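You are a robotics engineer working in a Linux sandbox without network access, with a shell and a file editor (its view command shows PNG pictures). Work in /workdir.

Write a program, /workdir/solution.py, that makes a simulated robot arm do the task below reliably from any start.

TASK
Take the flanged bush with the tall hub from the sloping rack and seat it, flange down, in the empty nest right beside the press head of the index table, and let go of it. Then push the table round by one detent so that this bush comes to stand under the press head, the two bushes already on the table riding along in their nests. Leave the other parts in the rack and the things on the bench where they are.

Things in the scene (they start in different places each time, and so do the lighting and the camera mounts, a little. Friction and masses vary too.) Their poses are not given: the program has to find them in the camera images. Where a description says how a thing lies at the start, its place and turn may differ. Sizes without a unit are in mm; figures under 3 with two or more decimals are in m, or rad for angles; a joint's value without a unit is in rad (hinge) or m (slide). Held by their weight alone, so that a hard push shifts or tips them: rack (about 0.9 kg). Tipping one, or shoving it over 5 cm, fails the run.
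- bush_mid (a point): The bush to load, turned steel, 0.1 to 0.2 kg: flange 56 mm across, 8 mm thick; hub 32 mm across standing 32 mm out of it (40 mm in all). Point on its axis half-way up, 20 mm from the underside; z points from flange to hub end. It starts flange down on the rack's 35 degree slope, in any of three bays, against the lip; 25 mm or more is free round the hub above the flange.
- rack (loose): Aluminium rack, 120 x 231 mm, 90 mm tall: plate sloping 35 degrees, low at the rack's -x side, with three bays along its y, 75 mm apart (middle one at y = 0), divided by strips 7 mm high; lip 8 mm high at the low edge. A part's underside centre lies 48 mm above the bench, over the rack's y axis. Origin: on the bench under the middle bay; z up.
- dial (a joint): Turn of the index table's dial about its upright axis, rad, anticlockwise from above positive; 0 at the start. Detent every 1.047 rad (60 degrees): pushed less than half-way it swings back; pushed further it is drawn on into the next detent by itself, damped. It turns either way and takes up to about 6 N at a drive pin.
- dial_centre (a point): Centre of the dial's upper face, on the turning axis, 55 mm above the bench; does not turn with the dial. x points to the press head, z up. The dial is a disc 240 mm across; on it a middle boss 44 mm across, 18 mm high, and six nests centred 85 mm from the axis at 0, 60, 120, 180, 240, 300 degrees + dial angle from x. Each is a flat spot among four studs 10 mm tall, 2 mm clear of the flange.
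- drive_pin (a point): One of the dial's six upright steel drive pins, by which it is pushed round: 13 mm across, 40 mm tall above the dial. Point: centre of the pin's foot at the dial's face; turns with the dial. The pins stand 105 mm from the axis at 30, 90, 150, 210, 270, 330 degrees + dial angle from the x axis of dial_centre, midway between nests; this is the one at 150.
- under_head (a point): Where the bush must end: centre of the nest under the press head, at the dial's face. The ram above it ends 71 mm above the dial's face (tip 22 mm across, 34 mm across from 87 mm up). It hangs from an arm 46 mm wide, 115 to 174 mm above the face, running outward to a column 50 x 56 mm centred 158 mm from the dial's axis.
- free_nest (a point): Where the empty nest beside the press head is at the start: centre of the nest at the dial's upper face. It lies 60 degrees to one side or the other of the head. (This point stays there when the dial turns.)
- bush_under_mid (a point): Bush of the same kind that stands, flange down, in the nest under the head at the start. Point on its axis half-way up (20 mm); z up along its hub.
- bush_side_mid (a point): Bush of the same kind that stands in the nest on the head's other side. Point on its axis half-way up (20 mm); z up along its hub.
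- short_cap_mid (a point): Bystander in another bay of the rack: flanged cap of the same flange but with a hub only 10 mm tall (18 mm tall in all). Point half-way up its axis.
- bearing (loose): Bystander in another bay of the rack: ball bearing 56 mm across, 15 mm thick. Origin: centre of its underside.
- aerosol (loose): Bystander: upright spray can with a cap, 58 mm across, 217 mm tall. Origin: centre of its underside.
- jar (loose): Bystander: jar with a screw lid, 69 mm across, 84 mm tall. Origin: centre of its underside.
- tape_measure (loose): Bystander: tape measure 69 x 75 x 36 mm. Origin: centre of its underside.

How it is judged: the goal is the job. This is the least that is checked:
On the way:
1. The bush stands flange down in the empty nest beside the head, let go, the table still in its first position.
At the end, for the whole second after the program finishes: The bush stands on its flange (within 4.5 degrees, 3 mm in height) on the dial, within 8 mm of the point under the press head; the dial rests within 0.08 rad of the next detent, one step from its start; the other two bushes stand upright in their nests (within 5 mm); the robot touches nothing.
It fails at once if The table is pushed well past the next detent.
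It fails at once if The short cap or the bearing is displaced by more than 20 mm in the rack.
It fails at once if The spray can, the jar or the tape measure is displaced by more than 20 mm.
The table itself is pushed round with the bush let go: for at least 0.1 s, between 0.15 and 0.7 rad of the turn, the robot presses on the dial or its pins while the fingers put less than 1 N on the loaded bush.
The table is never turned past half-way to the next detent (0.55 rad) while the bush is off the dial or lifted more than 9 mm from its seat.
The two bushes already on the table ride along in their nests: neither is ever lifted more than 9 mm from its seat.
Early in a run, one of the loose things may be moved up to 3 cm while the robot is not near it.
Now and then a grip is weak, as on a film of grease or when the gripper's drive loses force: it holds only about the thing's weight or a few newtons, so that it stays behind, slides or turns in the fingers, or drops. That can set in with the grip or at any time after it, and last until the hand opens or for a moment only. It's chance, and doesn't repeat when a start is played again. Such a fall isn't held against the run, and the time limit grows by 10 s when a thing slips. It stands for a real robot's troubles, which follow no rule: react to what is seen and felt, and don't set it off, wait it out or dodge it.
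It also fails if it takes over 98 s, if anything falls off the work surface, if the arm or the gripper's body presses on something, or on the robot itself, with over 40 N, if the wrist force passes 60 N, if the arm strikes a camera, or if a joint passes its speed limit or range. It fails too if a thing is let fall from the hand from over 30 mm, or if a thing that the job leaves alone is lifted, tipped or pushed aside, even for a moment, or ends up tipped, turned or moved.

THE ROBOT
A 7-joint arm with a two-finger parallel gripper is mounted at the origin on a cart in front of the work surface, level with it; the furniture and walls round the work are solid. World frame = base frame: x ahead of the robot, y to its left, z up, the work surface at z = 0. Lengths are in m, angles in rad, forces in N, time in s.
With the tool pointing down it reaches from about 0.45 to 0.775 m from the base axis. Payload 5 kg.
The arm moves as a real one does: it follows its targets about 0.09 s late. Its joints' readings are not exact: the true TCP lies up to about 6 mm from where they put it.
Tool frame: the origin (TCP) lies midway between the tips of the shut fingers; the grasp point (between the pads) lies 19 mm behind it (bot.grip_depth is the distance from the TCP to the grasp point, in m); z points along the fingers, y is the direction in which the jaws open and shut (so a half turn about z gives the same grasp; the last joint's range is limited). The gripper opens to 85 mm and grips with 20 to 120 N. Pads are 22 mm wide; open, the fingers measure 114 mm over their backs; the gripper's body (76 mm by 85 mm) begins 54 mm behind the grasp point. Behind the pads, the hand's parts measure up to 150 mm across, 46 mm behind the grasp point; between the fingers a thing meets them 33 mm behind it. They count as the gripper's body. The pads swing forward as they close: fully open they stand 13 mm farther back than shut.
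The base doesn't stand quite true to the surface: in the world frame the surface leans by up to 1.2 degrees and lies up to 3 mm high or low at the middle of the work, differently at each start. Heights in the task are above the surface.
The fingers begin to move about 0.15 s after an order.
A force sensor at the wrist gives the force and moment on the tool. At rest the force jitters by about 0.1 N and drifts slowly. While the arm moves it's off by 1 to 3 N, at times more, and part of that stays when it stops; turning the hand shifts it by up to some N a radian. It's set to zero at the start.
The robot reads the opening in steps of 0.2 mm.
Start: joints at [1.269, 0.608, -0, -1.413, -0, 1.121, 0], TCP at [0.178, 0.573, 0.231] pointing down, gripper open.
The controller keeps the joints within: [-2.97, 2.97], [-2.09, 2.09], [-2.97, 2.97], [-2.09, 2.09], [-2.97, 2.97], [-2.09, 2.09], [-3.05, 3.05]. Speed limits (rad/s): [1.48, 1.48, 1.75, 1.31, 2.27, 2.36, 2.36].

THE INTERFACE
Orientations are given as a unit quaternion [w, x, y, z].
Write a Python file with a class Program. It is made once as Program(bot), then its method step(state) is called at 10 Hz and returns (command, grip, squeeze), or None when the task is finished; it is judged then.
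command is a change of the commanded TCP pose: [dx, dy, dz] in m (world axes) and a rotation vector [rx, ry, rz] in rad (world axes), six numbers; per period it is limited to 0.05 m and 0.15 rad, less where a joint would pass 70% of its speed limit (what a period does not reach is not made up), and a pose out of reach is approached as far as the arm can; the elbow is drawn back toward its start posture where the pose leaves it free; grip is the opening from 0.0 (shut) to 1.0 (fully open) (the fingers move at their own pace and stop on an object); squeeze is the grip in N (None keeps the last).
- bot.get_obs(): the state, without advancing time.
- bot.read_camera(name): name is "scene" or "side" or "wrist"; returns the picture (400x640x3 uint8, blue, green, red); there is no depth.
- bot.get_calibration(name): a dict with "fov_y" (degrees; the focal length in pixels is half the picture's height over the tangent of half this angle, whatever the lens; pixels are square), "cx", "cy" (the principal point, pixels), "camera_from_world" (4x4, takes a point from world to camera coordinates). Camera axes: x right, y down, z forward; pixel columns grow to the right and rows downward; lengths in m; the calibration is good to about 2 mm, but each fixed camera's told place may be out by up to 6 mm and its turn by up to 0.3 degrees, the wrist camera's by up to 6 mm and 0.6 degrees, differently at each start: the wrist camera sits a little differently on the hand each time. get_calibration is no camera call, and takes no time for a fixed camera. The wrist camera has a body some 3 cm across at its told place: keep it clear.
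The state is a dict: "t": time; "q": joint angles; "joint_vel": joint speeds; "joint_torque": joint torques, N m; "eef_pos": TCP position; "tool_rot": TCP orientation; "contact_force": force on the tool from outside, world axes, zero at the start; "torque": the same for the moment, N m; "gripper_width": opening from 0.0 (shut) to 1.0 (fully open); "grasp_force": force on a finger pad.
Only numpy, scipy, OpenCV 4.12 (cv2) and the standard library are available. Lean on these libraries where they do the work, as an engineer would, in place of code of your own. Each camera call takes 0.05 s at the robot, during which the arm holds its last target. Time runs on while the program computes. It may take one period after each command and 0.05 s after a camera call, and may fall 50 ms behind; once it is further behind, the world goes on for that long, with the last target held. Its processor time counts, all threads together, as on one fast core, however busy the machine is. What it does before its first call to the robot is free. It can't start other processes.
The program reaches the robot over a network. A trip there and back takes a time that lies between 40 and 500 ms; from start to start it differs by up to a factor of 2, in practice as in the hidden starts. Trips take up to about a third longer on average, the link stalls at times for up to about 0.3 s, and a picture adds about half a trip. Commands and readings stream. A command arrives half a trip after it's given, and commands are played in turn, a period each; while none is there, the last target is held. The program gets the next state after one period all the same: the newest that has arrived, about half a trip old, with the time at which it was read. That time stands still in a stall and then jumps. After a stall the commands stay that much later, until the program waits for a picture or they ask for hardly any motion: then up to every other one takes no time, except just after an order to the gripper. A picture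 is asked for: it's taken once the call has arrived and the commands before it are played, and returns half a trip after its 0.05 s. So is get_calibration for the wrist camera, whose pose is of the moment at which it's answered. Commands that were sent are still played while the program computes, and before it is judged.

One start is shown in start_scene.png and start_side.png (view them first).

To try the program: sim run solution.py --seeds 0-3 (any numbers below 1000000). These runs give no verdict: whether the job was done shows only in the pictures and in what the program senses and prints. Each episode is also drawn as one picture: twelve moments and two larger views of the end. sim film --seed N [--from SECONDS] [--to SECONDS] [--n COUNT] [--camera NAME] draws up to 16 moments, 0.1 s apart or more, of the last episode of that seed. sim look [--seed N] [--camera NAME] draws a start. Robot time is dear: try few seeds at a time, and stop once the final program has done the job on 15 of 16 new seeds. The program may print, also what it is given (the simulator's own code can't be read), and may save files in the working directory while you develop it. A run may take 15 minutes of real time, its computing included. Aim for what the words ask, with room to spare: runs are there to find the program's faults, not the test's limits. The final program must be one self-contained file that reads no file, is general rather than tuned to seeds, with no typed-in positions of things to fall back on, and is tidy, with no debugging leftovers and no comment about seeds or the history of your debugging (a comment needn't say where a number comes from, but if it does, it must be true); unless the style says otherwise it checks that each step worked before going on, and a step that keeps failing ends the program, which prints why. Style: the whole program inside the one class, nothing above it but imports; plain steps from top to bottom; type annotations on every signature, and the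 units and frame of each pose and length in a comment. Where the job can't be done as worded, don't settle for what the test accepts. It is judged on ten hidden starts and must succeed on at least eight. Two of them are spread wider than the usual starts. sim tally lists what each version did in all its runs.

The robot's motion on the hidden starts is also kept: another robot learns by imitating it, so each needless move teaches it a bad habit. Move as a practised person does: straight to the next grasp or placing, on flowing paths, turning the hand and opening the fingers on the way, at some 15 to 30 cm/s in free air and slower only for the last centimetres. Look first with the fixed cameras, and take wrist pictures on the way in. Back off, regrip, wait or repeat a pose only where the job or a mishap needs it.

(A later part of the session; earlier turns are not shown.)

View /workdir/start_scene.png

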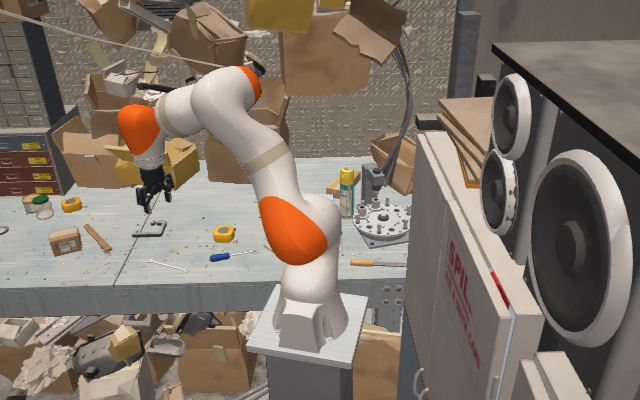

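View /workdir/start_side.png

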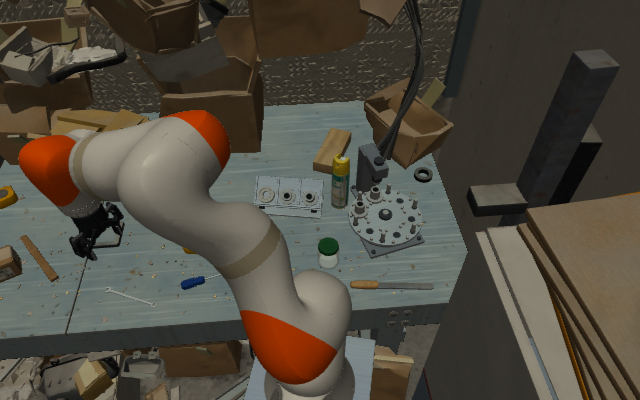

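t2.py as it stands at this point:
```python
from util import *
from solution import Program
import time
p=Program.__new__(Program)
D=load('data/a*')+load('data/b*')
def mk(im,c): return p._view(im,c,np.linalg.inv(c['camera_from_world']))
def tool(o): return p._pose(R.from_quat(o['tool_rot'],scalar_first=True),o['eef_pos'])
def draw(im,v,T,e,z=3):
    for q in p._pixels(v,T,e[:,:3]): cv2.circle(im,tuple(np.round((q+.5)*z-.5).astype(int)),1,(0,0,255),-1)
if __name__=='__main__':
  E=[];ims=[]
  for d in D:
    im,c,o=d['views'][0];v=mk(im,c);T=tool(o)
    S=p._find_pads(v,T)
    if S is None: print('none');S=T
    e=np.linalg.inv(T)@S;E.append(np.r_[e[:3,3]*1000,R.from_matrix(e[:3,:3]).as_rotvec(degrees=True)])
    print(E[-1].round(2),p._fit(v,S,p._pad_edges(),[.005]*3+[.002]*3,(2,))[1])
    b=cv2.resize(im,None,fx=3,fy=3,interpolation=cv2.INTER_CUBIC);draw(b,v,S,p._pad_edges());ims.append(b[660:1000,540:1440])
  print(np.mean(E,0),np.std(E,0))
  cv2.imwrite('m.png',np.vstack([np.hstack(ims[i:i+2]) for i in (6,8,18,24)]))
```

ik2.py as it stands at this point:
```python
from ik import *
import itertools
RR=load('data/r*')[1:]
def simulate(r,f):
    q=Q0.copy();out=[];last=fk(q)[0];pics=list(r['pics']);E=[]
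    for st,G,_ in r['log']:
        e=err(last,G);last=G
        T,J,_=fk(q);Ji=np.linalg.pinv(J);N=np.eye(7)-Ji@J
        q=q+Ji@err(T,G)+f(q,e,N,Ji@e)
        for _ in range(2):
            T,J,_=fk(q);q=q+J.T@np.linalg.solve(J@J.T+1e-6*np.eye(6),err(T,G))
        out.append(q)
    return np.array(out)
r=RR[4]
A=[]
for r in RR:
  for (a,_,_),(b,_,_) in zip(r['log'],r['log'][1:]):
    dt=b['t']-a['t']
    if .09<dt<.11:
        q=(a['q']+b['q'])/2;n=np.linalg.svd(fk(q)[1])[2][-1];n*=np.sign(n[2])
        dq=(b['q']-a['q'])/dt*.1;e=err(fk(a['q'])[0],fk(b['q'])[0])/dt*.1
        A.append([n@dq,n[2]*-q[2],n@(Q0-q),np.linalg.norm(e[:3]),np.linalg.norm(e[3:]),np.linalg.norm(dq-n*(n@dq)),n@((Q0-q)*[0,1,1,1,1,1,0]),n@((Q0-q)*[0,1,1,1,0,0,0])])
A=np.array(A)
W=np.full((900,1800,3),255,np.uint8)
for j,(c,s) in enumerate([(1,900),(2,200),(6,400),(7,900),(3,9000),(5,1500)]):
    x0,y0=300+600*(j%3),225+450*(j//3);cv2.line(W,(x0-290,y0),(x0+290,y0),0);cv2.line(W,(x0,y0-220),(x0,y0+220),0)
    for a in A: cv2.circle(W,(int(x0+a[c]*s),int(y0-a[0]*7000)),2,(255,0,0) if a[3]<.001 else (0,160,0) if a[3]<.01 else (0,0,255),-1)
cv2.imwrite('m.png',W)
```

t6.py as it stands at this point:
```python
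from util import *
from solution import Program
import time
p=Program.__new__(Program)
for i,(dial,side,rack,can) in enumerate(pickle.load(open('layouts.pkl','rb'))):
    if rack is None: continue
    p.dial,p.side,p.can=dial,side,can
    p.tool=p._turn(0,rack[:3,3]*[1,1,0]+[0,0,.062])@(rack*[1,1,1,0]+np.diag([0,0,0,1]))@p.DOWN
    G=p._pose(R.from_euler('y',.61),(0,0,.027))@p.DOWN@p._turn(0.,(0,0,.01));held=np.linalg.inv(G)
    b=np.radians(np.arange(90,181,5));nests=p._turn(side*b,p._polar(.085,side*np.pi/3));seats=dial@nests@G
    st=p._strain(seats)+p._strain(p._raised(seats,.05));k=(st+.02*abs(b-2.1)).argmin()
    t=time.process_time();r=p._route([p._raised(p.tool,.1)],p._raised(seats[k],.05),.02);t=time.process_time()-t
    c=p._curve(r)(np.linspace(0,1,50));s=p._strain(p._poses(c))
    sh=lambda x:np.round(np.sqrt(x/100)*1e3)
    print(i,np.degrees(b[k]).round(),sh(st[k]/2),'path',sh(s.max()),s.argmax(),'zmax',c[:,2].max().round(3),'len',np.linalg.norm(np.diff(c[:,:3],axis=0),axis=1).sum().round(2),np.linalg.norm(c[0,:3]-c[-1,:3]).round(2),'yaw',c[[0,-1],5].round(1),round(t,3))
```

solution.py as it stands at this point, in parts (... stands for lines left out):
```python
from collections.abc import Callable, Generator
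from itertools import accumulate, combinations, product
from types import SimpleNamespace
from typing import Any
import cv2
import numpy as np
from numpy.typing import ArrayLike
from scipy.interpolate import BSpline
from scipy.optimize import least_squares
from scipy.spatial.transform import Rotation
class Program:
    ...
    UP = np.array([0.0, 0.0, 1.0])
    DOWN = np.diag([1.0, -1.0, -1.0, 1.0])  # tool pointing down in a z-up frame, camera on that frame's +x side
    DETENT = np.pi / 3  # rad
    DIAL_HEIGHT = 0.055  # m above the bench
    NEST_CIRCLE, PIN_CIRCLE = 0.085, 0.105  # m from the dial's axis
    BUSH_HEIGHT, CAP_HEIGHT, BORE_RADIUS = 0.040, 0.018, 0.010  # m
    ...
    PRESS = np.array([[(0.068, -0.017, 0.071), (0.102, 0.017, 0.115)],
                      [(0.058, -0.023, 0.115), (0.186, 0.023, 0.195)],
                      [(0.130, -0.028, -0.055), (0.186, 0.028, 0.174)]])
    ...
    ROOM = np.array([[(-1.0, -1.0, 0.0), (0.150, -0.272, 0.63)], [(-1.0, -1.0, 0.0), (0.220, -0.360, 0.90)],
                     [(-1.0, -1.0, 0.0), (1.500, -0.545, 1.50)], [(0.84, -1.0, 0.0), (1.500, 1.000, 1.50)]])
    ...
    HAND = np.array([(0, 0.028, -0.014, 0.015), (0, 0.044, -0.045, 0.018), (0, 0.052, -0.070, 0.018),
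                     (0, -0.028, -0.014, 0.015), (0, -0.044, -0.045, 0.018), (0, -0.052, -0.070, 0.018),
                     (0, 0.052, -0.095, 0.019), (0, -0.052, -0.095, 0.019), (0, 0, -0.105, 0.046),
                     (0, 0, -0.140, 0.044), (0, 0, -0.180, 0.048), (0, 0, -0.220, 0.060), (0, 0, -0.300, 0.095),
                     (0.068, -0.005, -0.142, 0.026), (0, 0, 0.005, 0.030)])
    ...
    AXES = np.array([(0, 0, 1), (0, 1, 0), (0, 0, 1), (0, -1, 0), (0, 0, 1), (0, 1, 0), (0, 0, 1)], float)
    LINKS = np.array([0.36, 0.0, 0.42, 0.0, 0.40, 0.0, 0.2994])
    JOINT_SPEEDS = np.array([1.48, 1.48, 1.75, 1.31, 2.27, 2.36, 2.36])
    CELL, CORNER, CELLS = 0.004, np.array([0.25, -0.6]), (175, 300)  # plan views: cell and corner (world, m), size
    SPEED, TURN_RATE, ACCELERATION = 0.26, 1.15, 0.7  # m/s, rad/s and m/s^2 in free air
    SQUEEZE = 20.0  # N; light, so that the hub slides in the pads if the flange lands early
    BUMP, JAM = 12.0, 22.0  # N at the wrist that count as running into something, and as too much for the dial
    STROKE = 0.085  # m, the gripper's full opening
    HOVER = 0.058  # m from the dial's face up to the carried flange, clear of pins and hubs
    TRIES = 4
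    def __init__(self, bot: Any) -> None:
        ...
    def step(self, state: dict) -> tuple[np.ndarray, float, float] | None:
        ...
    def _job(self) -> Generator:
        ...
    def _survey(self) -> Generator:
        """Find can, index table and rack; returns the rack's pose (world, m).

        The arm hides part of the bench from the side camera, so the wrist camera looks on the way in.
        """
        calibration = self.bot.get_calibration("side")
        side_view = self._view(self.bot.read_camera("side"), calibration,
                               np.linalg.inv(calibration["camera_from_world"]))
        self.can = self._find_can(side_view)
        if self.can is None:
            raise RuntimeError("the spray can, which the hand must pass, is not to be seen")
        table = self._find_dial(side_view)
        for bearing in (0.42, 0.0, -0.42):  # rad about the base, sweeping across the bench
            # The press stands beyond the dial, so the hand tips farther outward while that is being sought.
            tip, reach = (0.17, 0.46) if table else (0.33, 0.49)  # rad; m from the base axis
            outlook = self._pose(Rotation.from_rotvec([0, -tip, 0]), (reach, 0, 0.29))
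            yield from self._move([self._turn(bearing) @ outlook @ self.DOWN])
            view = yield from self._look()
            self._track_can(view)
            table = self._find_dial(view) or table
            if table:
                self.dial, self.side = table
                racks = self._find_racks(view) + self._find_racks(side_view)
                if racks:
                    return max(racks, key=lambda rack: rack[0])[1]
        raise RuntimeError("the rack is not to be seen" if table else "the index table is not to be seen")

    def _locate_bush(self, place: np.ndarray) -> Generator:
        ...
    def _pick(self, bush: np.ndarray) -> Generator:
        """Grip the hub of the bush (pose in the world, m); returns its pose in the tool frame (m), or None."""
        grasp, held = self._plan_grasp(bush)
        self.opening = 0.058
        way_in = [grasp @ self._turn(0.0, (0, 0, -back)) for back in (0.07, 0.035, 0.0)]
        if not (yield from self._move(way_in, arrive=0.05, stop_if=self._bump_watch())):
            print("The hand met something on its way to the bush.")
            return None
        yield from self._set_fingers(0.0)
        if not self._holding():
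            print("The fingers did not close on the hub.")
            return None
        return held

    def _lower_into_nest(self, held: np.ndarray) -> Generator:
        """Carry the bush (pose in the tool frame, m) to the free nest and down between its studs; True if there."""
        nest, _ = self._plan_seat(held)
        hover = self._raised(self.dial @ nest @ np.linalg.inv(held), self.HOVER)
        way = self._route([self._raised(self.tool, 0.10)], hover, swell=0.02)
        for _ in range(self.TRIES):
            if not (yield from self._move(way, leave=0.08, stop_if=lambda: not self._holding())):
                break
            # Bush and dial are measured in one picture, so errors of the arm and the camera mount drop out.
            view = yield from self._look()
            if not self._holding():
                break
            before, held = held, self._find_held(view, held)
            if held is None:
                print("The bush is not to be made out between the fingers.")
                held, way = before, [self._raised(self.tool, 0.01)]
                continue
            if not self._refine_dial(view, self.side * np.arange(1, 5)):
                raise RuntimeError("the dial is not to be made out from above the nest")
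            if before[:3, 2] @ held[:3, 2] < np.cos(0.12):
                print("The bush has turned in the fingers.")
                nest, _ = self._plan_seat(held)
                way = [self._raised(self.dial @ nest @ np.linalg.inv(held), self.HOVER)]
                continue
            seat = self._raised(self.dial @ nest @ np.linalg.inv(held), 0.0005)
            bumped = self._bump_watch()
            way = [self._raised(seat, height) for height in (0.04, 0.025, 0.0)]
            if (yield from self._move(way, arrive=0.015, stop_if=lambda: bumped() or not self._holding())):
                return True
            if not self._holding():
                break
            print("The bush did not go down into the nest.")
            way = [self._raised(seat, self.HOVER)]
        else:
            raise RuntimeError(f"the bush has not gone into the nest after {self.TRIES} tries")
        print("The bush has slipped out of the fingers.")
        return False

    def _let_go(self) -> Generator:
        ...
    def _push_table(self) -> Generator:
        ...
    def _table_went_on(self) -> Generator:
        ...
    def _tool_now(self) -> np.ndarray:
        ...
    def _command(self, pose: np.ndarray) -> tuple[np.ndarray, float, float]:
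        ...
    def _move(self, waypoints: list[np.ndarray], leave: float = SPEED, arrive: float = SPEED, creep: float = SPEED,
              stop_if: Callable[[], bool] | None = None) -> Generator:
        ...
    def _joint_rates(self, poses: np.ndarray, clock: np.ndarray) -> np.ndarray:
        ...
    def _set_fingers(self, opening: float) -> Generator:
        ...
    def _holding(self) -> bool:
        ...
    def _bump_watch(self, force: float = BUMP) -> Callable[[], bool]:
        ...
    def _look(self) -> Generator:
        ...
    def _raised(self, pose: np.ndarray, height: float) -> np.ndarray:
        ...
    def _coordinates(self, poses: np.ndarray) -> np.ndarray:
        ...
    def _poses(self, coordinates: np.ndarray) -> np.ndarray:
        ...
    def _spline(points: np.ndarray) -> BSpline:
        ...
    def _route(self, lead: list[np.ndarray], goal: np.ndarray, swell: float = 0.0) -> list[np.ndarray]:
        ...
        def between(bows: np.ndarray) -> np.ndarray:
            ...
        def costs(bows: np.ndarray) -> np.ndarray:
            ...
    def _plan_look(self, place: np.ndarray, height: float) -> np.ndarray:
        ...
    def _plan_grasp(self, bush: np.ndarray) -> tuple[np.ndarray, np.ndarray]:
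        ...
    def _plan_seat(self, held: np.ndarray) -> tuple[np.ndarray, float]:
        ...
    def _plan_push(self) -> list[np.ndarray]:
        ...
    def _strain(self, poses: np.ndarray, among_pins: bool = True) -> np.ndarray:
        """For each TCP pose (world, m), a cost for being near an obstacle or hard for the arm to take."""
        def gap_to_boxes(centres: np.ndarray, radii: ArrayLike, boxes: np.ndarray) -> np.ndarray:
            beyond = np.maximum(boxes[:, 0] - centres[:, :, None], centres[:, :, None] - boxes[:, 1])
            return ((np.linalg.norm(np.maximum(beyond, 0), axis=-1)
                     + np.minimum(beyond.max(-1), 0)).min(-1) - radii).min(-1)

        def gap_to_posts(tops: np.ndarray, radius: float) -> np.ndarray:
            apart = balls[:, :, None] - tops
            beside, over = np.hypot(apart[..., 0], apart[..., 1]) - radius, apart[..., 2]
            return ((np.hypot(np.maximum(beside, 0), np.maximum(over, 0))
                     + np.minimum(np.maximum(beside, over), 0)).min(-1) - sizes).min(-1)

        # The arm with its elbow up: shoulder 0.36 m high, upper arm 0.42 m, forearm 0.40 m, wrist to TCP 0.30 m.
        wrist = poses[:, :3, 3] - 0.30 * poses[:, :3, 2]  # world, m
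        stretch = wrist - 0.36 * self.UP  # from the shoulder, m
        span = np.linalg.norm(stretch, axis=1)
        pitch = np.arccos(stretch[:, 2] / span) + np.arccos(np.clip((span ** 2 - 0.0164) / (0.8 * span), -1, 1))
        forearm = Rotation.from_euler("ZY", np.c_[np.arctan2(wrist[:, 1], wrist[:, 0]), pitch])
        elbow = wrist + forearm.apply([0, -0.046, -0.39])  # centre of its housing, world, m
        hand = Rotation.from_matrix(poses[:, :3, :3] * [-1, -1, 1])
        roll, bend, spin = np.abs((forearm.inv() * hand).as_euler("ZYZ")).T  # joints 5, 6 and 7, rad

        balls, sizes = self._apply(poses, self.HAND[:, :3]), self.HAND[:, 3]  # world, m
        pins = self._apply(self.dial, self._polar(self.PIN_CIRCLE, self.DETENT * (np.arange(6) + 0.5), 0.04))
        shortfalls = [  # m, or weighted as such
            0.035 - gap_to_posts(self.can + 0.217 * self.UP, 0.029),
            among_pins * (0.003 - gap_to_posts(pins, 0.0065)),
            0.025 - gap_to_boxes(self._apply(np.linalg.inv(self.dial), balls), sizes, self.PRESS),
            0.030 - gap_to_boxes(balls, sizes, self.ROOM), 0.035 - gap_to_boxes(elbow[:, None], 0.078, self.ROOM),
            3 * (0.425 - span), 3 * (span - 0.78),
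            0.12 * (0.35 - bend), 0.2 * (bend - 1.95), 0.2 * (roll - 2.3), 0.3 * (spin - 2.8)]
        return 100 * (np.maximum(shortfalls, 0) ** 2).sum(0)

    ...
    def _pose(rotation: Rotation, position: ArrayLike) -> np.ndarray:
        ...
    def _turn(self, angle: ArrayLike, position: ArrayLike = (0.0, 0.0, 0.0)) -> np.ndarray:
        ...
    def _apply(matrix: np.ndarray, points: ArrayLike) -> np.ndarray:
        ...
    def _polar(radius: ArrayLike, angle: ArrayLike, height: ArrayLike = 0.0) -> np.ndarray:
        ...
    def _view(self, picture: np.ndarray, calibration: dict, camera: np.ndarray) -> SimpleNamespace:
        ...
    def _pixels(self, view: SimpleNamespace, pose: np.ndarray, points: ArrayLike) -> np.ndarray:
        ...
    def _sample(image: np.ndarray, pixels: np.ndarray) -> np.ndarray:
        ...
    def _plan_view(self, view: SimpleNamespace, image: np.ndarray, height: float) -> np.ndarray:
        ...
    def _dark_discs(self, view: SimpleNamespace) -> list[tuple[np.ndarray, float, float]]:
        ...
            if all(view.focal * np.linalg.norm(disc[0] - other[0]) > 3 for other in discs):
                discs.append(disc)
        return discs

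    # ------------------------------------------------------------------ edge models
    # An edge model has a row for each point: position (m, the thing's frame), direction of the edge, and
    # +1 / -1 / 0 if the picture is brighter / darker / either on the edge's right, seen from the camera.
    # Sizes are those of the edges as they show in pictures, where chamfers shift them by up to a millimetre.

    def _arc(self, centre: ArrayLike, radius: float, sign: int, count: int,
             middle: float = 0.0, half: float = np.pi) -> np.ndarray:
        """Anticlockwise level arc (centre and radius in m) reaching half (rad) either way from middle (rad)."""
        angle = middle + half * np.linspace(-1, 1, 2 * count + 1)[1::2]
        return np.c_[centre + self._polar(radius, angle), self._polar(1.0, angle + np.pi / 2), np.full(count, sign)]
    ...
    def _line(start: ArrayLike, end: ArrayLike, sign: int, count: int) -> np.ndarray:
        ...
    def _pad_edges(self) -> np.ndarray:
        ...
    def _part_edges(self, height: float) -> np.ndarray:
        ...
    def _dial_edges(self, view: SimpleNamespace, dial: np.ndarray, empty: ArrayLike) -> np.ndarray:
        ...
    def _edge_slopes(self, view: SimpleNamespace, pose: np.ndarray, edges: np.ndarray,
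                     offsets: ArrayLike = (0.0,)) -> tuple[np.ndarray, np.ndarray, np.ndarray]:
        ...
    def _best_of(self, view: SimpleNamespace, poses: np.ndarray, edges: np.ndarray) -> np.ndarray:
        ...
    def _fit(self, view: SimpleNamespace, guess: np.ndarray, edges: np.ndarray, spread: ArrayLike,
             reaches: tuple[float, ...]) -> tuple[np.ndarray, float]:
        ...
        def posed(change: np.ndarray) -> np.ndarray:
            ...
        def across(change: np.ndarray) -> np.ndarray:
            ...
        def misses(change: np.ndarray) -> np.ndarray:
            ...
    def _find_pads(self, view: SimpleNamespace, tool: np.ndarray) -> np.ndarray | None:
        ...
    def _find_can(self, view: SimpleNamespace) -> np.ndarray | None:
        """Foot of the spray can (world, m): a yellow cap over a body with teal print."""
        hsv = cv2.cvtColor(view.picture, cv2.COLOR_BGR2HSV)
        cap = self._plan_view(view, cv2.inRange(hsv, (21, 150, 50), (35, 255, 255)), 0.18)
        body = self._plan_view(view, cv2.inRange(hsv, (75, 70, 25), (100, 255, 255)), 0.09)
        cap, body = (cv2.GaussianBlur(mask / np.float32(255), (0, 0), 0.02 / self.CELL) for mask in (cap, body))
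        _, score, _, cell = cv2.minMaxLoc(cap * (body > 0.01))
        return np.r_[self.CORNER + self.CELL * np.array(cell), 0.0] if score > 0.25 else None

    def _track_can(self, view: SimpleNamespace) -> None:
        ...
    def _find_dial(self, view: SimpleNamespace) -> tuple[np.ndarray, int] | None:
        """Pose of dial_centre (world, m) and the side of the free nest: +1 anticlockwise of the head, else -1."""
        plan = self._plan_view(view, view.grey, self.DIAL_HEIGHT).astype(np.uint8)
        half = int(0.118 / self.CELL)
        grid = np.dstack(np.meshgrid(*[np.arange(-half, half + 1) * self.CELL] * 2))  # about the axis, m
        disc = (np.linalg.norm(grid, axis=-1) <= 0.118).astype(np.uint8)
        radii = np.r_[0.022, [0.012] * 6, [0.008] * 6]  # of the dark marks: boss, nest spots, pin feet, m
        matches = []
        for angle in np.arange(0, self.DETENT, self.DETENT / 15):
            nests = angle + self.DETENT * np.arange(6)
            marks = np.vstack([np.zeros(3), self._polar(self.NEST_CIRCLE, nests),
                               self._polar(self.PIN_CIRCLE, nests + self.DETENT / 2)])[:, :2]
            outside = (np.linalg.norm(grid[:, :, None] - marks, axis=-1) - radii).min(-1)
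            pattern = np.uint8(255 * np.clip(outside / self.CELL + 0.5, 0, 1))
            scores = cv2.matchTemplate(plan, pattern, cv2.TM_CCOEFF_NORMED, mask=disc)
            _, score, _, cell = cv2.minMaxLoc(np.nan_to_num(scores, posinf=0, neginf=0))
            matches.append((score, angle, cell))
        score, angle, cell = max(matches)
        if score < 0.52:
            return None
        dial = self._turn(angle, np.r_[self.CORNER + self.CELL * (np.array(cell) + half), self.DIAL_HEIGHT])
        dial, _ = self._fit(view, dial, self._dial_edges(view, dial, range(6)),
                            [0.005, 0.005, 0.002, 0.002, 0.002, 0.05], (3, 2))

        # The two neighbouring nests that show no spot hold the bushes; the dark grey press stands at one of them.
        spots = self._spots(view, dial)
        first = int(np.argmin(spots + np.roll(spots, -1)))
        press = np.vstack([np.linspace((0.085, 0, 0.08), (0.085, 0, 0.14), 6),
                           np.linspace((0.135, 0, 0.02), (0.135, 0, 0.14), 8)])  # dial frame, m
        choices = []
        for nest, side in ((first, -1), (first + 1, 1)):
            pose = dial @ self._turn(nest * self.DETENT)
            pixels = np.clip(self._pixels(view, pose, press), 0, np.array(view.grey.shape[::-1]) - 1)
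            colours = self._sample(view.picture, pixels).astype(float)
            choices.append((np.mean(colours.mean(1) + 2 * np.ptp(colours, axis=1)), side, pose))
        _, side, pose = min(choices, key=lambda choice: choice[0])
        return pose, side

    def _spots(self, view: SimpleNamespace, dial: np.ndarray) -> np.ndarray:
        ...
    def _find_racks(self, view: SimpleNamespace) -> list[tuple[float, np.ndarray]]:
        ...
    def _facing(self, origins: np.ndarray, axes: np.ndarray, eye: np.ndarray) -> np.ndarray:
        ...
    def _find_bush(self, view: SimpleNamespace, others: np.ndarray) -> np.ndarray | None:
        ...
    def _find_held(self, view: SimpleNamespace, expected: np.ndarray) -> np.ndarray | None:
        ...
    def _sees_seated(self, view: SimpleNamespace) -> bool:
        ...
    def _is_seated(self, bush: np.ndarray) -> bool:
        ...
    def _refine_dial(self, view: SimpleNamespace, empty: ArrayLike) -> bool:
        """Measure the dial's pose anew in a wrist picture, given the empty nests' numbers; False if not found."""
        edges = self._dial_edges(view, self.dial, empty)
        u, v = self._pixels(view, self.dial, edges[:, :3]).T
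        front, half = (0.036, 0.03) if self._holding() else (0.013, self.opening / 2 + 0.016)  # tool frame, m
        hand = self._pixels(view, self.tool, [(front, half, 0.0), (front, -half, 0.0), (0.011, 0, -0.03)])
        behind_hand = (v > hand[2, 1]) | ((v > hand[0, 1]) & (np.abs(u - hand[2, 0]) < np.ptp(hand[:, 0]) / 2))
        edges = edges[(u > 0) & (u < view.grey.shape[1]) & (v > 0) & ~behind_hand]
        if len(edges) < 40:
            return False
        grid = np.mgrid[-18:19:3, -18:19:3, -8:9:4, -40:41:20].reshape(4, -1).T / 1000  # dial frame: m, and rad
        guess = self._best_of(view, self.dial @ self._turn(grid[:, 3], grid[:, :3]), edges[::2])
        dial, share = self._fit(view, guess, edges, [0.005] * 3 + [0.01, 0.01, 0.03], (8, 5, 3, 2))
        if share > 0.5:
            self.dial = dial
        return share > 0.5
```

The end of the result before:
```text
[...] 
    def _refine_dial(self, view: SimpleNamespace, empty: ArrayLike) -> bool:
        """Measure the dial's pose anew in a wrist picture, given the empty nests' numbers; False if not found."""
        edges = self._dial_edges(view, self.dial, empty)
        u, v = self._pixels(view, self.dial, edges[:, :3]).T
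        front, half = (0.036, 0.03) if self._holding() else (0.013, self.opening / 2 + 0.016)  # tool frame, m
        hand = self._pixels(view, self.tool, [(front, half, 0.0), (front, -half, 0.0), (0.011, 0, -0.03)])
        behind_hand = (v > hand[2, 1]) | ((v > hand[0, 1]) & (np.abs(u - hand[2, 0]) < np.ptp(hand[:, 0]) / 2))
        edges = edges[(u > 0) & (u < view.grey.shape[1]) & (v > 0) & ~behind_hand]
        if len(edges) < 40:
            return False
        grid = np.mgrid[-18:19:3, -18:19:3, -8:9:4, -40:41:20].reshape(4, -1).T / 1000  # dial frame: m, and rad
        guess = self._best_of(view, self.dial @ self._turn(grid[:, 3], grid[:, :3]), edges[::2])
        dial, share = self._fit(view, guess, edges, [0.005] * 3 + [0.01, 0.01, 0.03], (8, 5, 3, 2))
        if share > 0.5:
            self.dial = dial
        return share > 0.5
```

```bash
cd /workdir; python3 - <<'E'
s=open('solution.py').read()
def rep(a,b):
    global s
    assert s.count(a)==1,a
    s=s.replace(a,b)
rep("self._route([self._raised(self.tool, 0.10)], hover","self._route([self._raised(self.tool, 0.165 - self.tool[2, 3])], hover")
rep("table = self._find_dial(view) or table","table = table or self._find_dial(view)")
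rep('''        first = int(np.argmin(spots + np.roll(spots, -1)))
''','''        first = int(np.argmin(spots + np.roll(spots, -1)))
        if np.roll(spots, -first)[2:].min() < 0.25:  # another nest is hidden, so which two are taken is open
            return None
''')
rep("if score < 0.52:","if score < 0.5:")
rep("np.mgrid[-18:19:3, -18:19:3, -8:9:4, -40:41:20]","np.mgrid[-21:22:3, -21:22:3, -12:13:4, -20:21:20]")
rep('''        yield from self._set_fingers(0.0)
        if not self._holding():
            print("The fingers did not close on the hub.")
            return None
        return held
''','''        for _ in range(2):
            yield from self._set_fingers(0.0)
            if not self._holding():
                print("The fingers did not close on the hub.")
                return None
            if self.state["grasp_force"] > self.SQUEEZE / 2:
                return held
            print("The grip feels weak.")
            yield from self._set_fingers(0.05)
        return None
''')
rep("where chamfers shift them by up to a millimetre.","up to about a millimetre off the nominal ones.")
rep('''        balls, sizes = self._apply(poses, self.HAND[:, :3]), self.HAND[:, 3]  # world, m
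''','')
rep('''hard for the arm to take."""
''','''hard for the arm to take."""
        balls, sizes = self._apply(poses, self.HAND[:, :3]), self.HAND[:, 3]  # world, m

''')
rep("(21, 150, 50)","(20, 120, 40)");rep("(75, 70, 25)","(70, 55, 20)")
open('solution.py','w').write(s)
E
cat > t17.py <<'E'
from t2 import *
L=pickle.load(open('layouts.pkl','rb'));g=np.random.default_rng(0);n=0;bad=[]
def mess(im):
    x=im*g.uniform(.6,1.35)*g.uniform(.87,1.13,3);h=g.uniform(0,.15);x=x*(1-h)+h*160
    return np.clip(x+g.normal(0,2,x.shape),0,255).astype(np.uint8)
for i in range(6,26):
  d=D[i];dial,side,rack,can=L[i]
  for rep in range(7):
    f=mess if rep else (lambda x:x)
    sv=mk(f(d['side'][0]),d['side'][1]);v=mk(f(d['views'][0][0]),d['views'][0][1]);n+=1
    c=p._find_can(sv)
    if c is None or np.linalg.norm(c-can)>.035: bad.append((i,rep,'can',c))
    if p._find_pads(v,tool(d['views'][0][2])) is None: bad.append((i,rep,'pads'))
    t=p._find_dial(sv) or p._find_dial(v)
    if t is None: bad.append((i,rep,'nodial'));continue
    if t[1]!=side or np.linalg.norm((t[0]-dial)[:3,3])>.025 or t[0][:3,0]@dial[:3,0]<.99: bad.append((i,rep,'WRONGDIAL'))
    p.dial=t[0];r=p._find_racks(v)+p._find_racks(sv)
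    if not r: bad.append((i,rep,'norack'))
    elif np.linalg.norm((max(r,key=lambda x:x[0])[1]-rack)[:2,3])>.03: bad.append((i,rep,'rackoff',np.linalg.norm((max(r,key=lambda x:x[0])[1]-rack)[:2,3]).round(2)))
print(n,*bad,sep='\n')
E
python3 t17.py
```

```text
140
(7, 4, 'can', None)
(7, 6, 'can', None)
(8, 2, 'can', array([0.25, 0.4 , 0.  ]))
(11, 6, 'can', None)
(12, 1, 'can', None)
(12, 6, 'can', None)
(15, 5, 'can', None)
(16, 3, 'can', None)
(18, 0, 'rackoff', np.float64(0.04))
(18, 1, 'can', array([ 0.874, -0.256,  0.   ]))
(18, 1, 'rackoff', np.float64(0.04))
(18, 2, 'rackoff', np.float64(0.04))
(18, 3, 'rackoff', np.float64(0.04))
(18, 4, 'rackoff', np.float64(0.04))
(18, 5, 'rackoff', np.float64(0.04))
(18, 6, 'rackoff', np.float64(0.04))
(20, 1, 'can', None)
(21, 0, 'norack')
(21, 1, 'norack')
(21, 2, 'norack')
(21, 3, 'norack')
(21, 4, 'norack')
(21, 5, 'norack')
(21, 6, 'norack')
(23, 0, 'rackoff', np.float64(0.04))
(23, 1, 'can', None)
(23, 1, 'rackoff', np.float64(0.04))
(23, 2, 'can', None)
(23, 2, 'norack')
(23, 3, 'can', None)
(23, 3, 'rackoff', np.float64(0.04))
(23, 4, 'rackoff', np.float64(0.04))
(23, 5, 'rackoff', np.float64(0.04))
(23, 6, 'can', None)
(23, 6, 'rackoff', np.float64(0.04))
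(25, 3, 'can', None)
```

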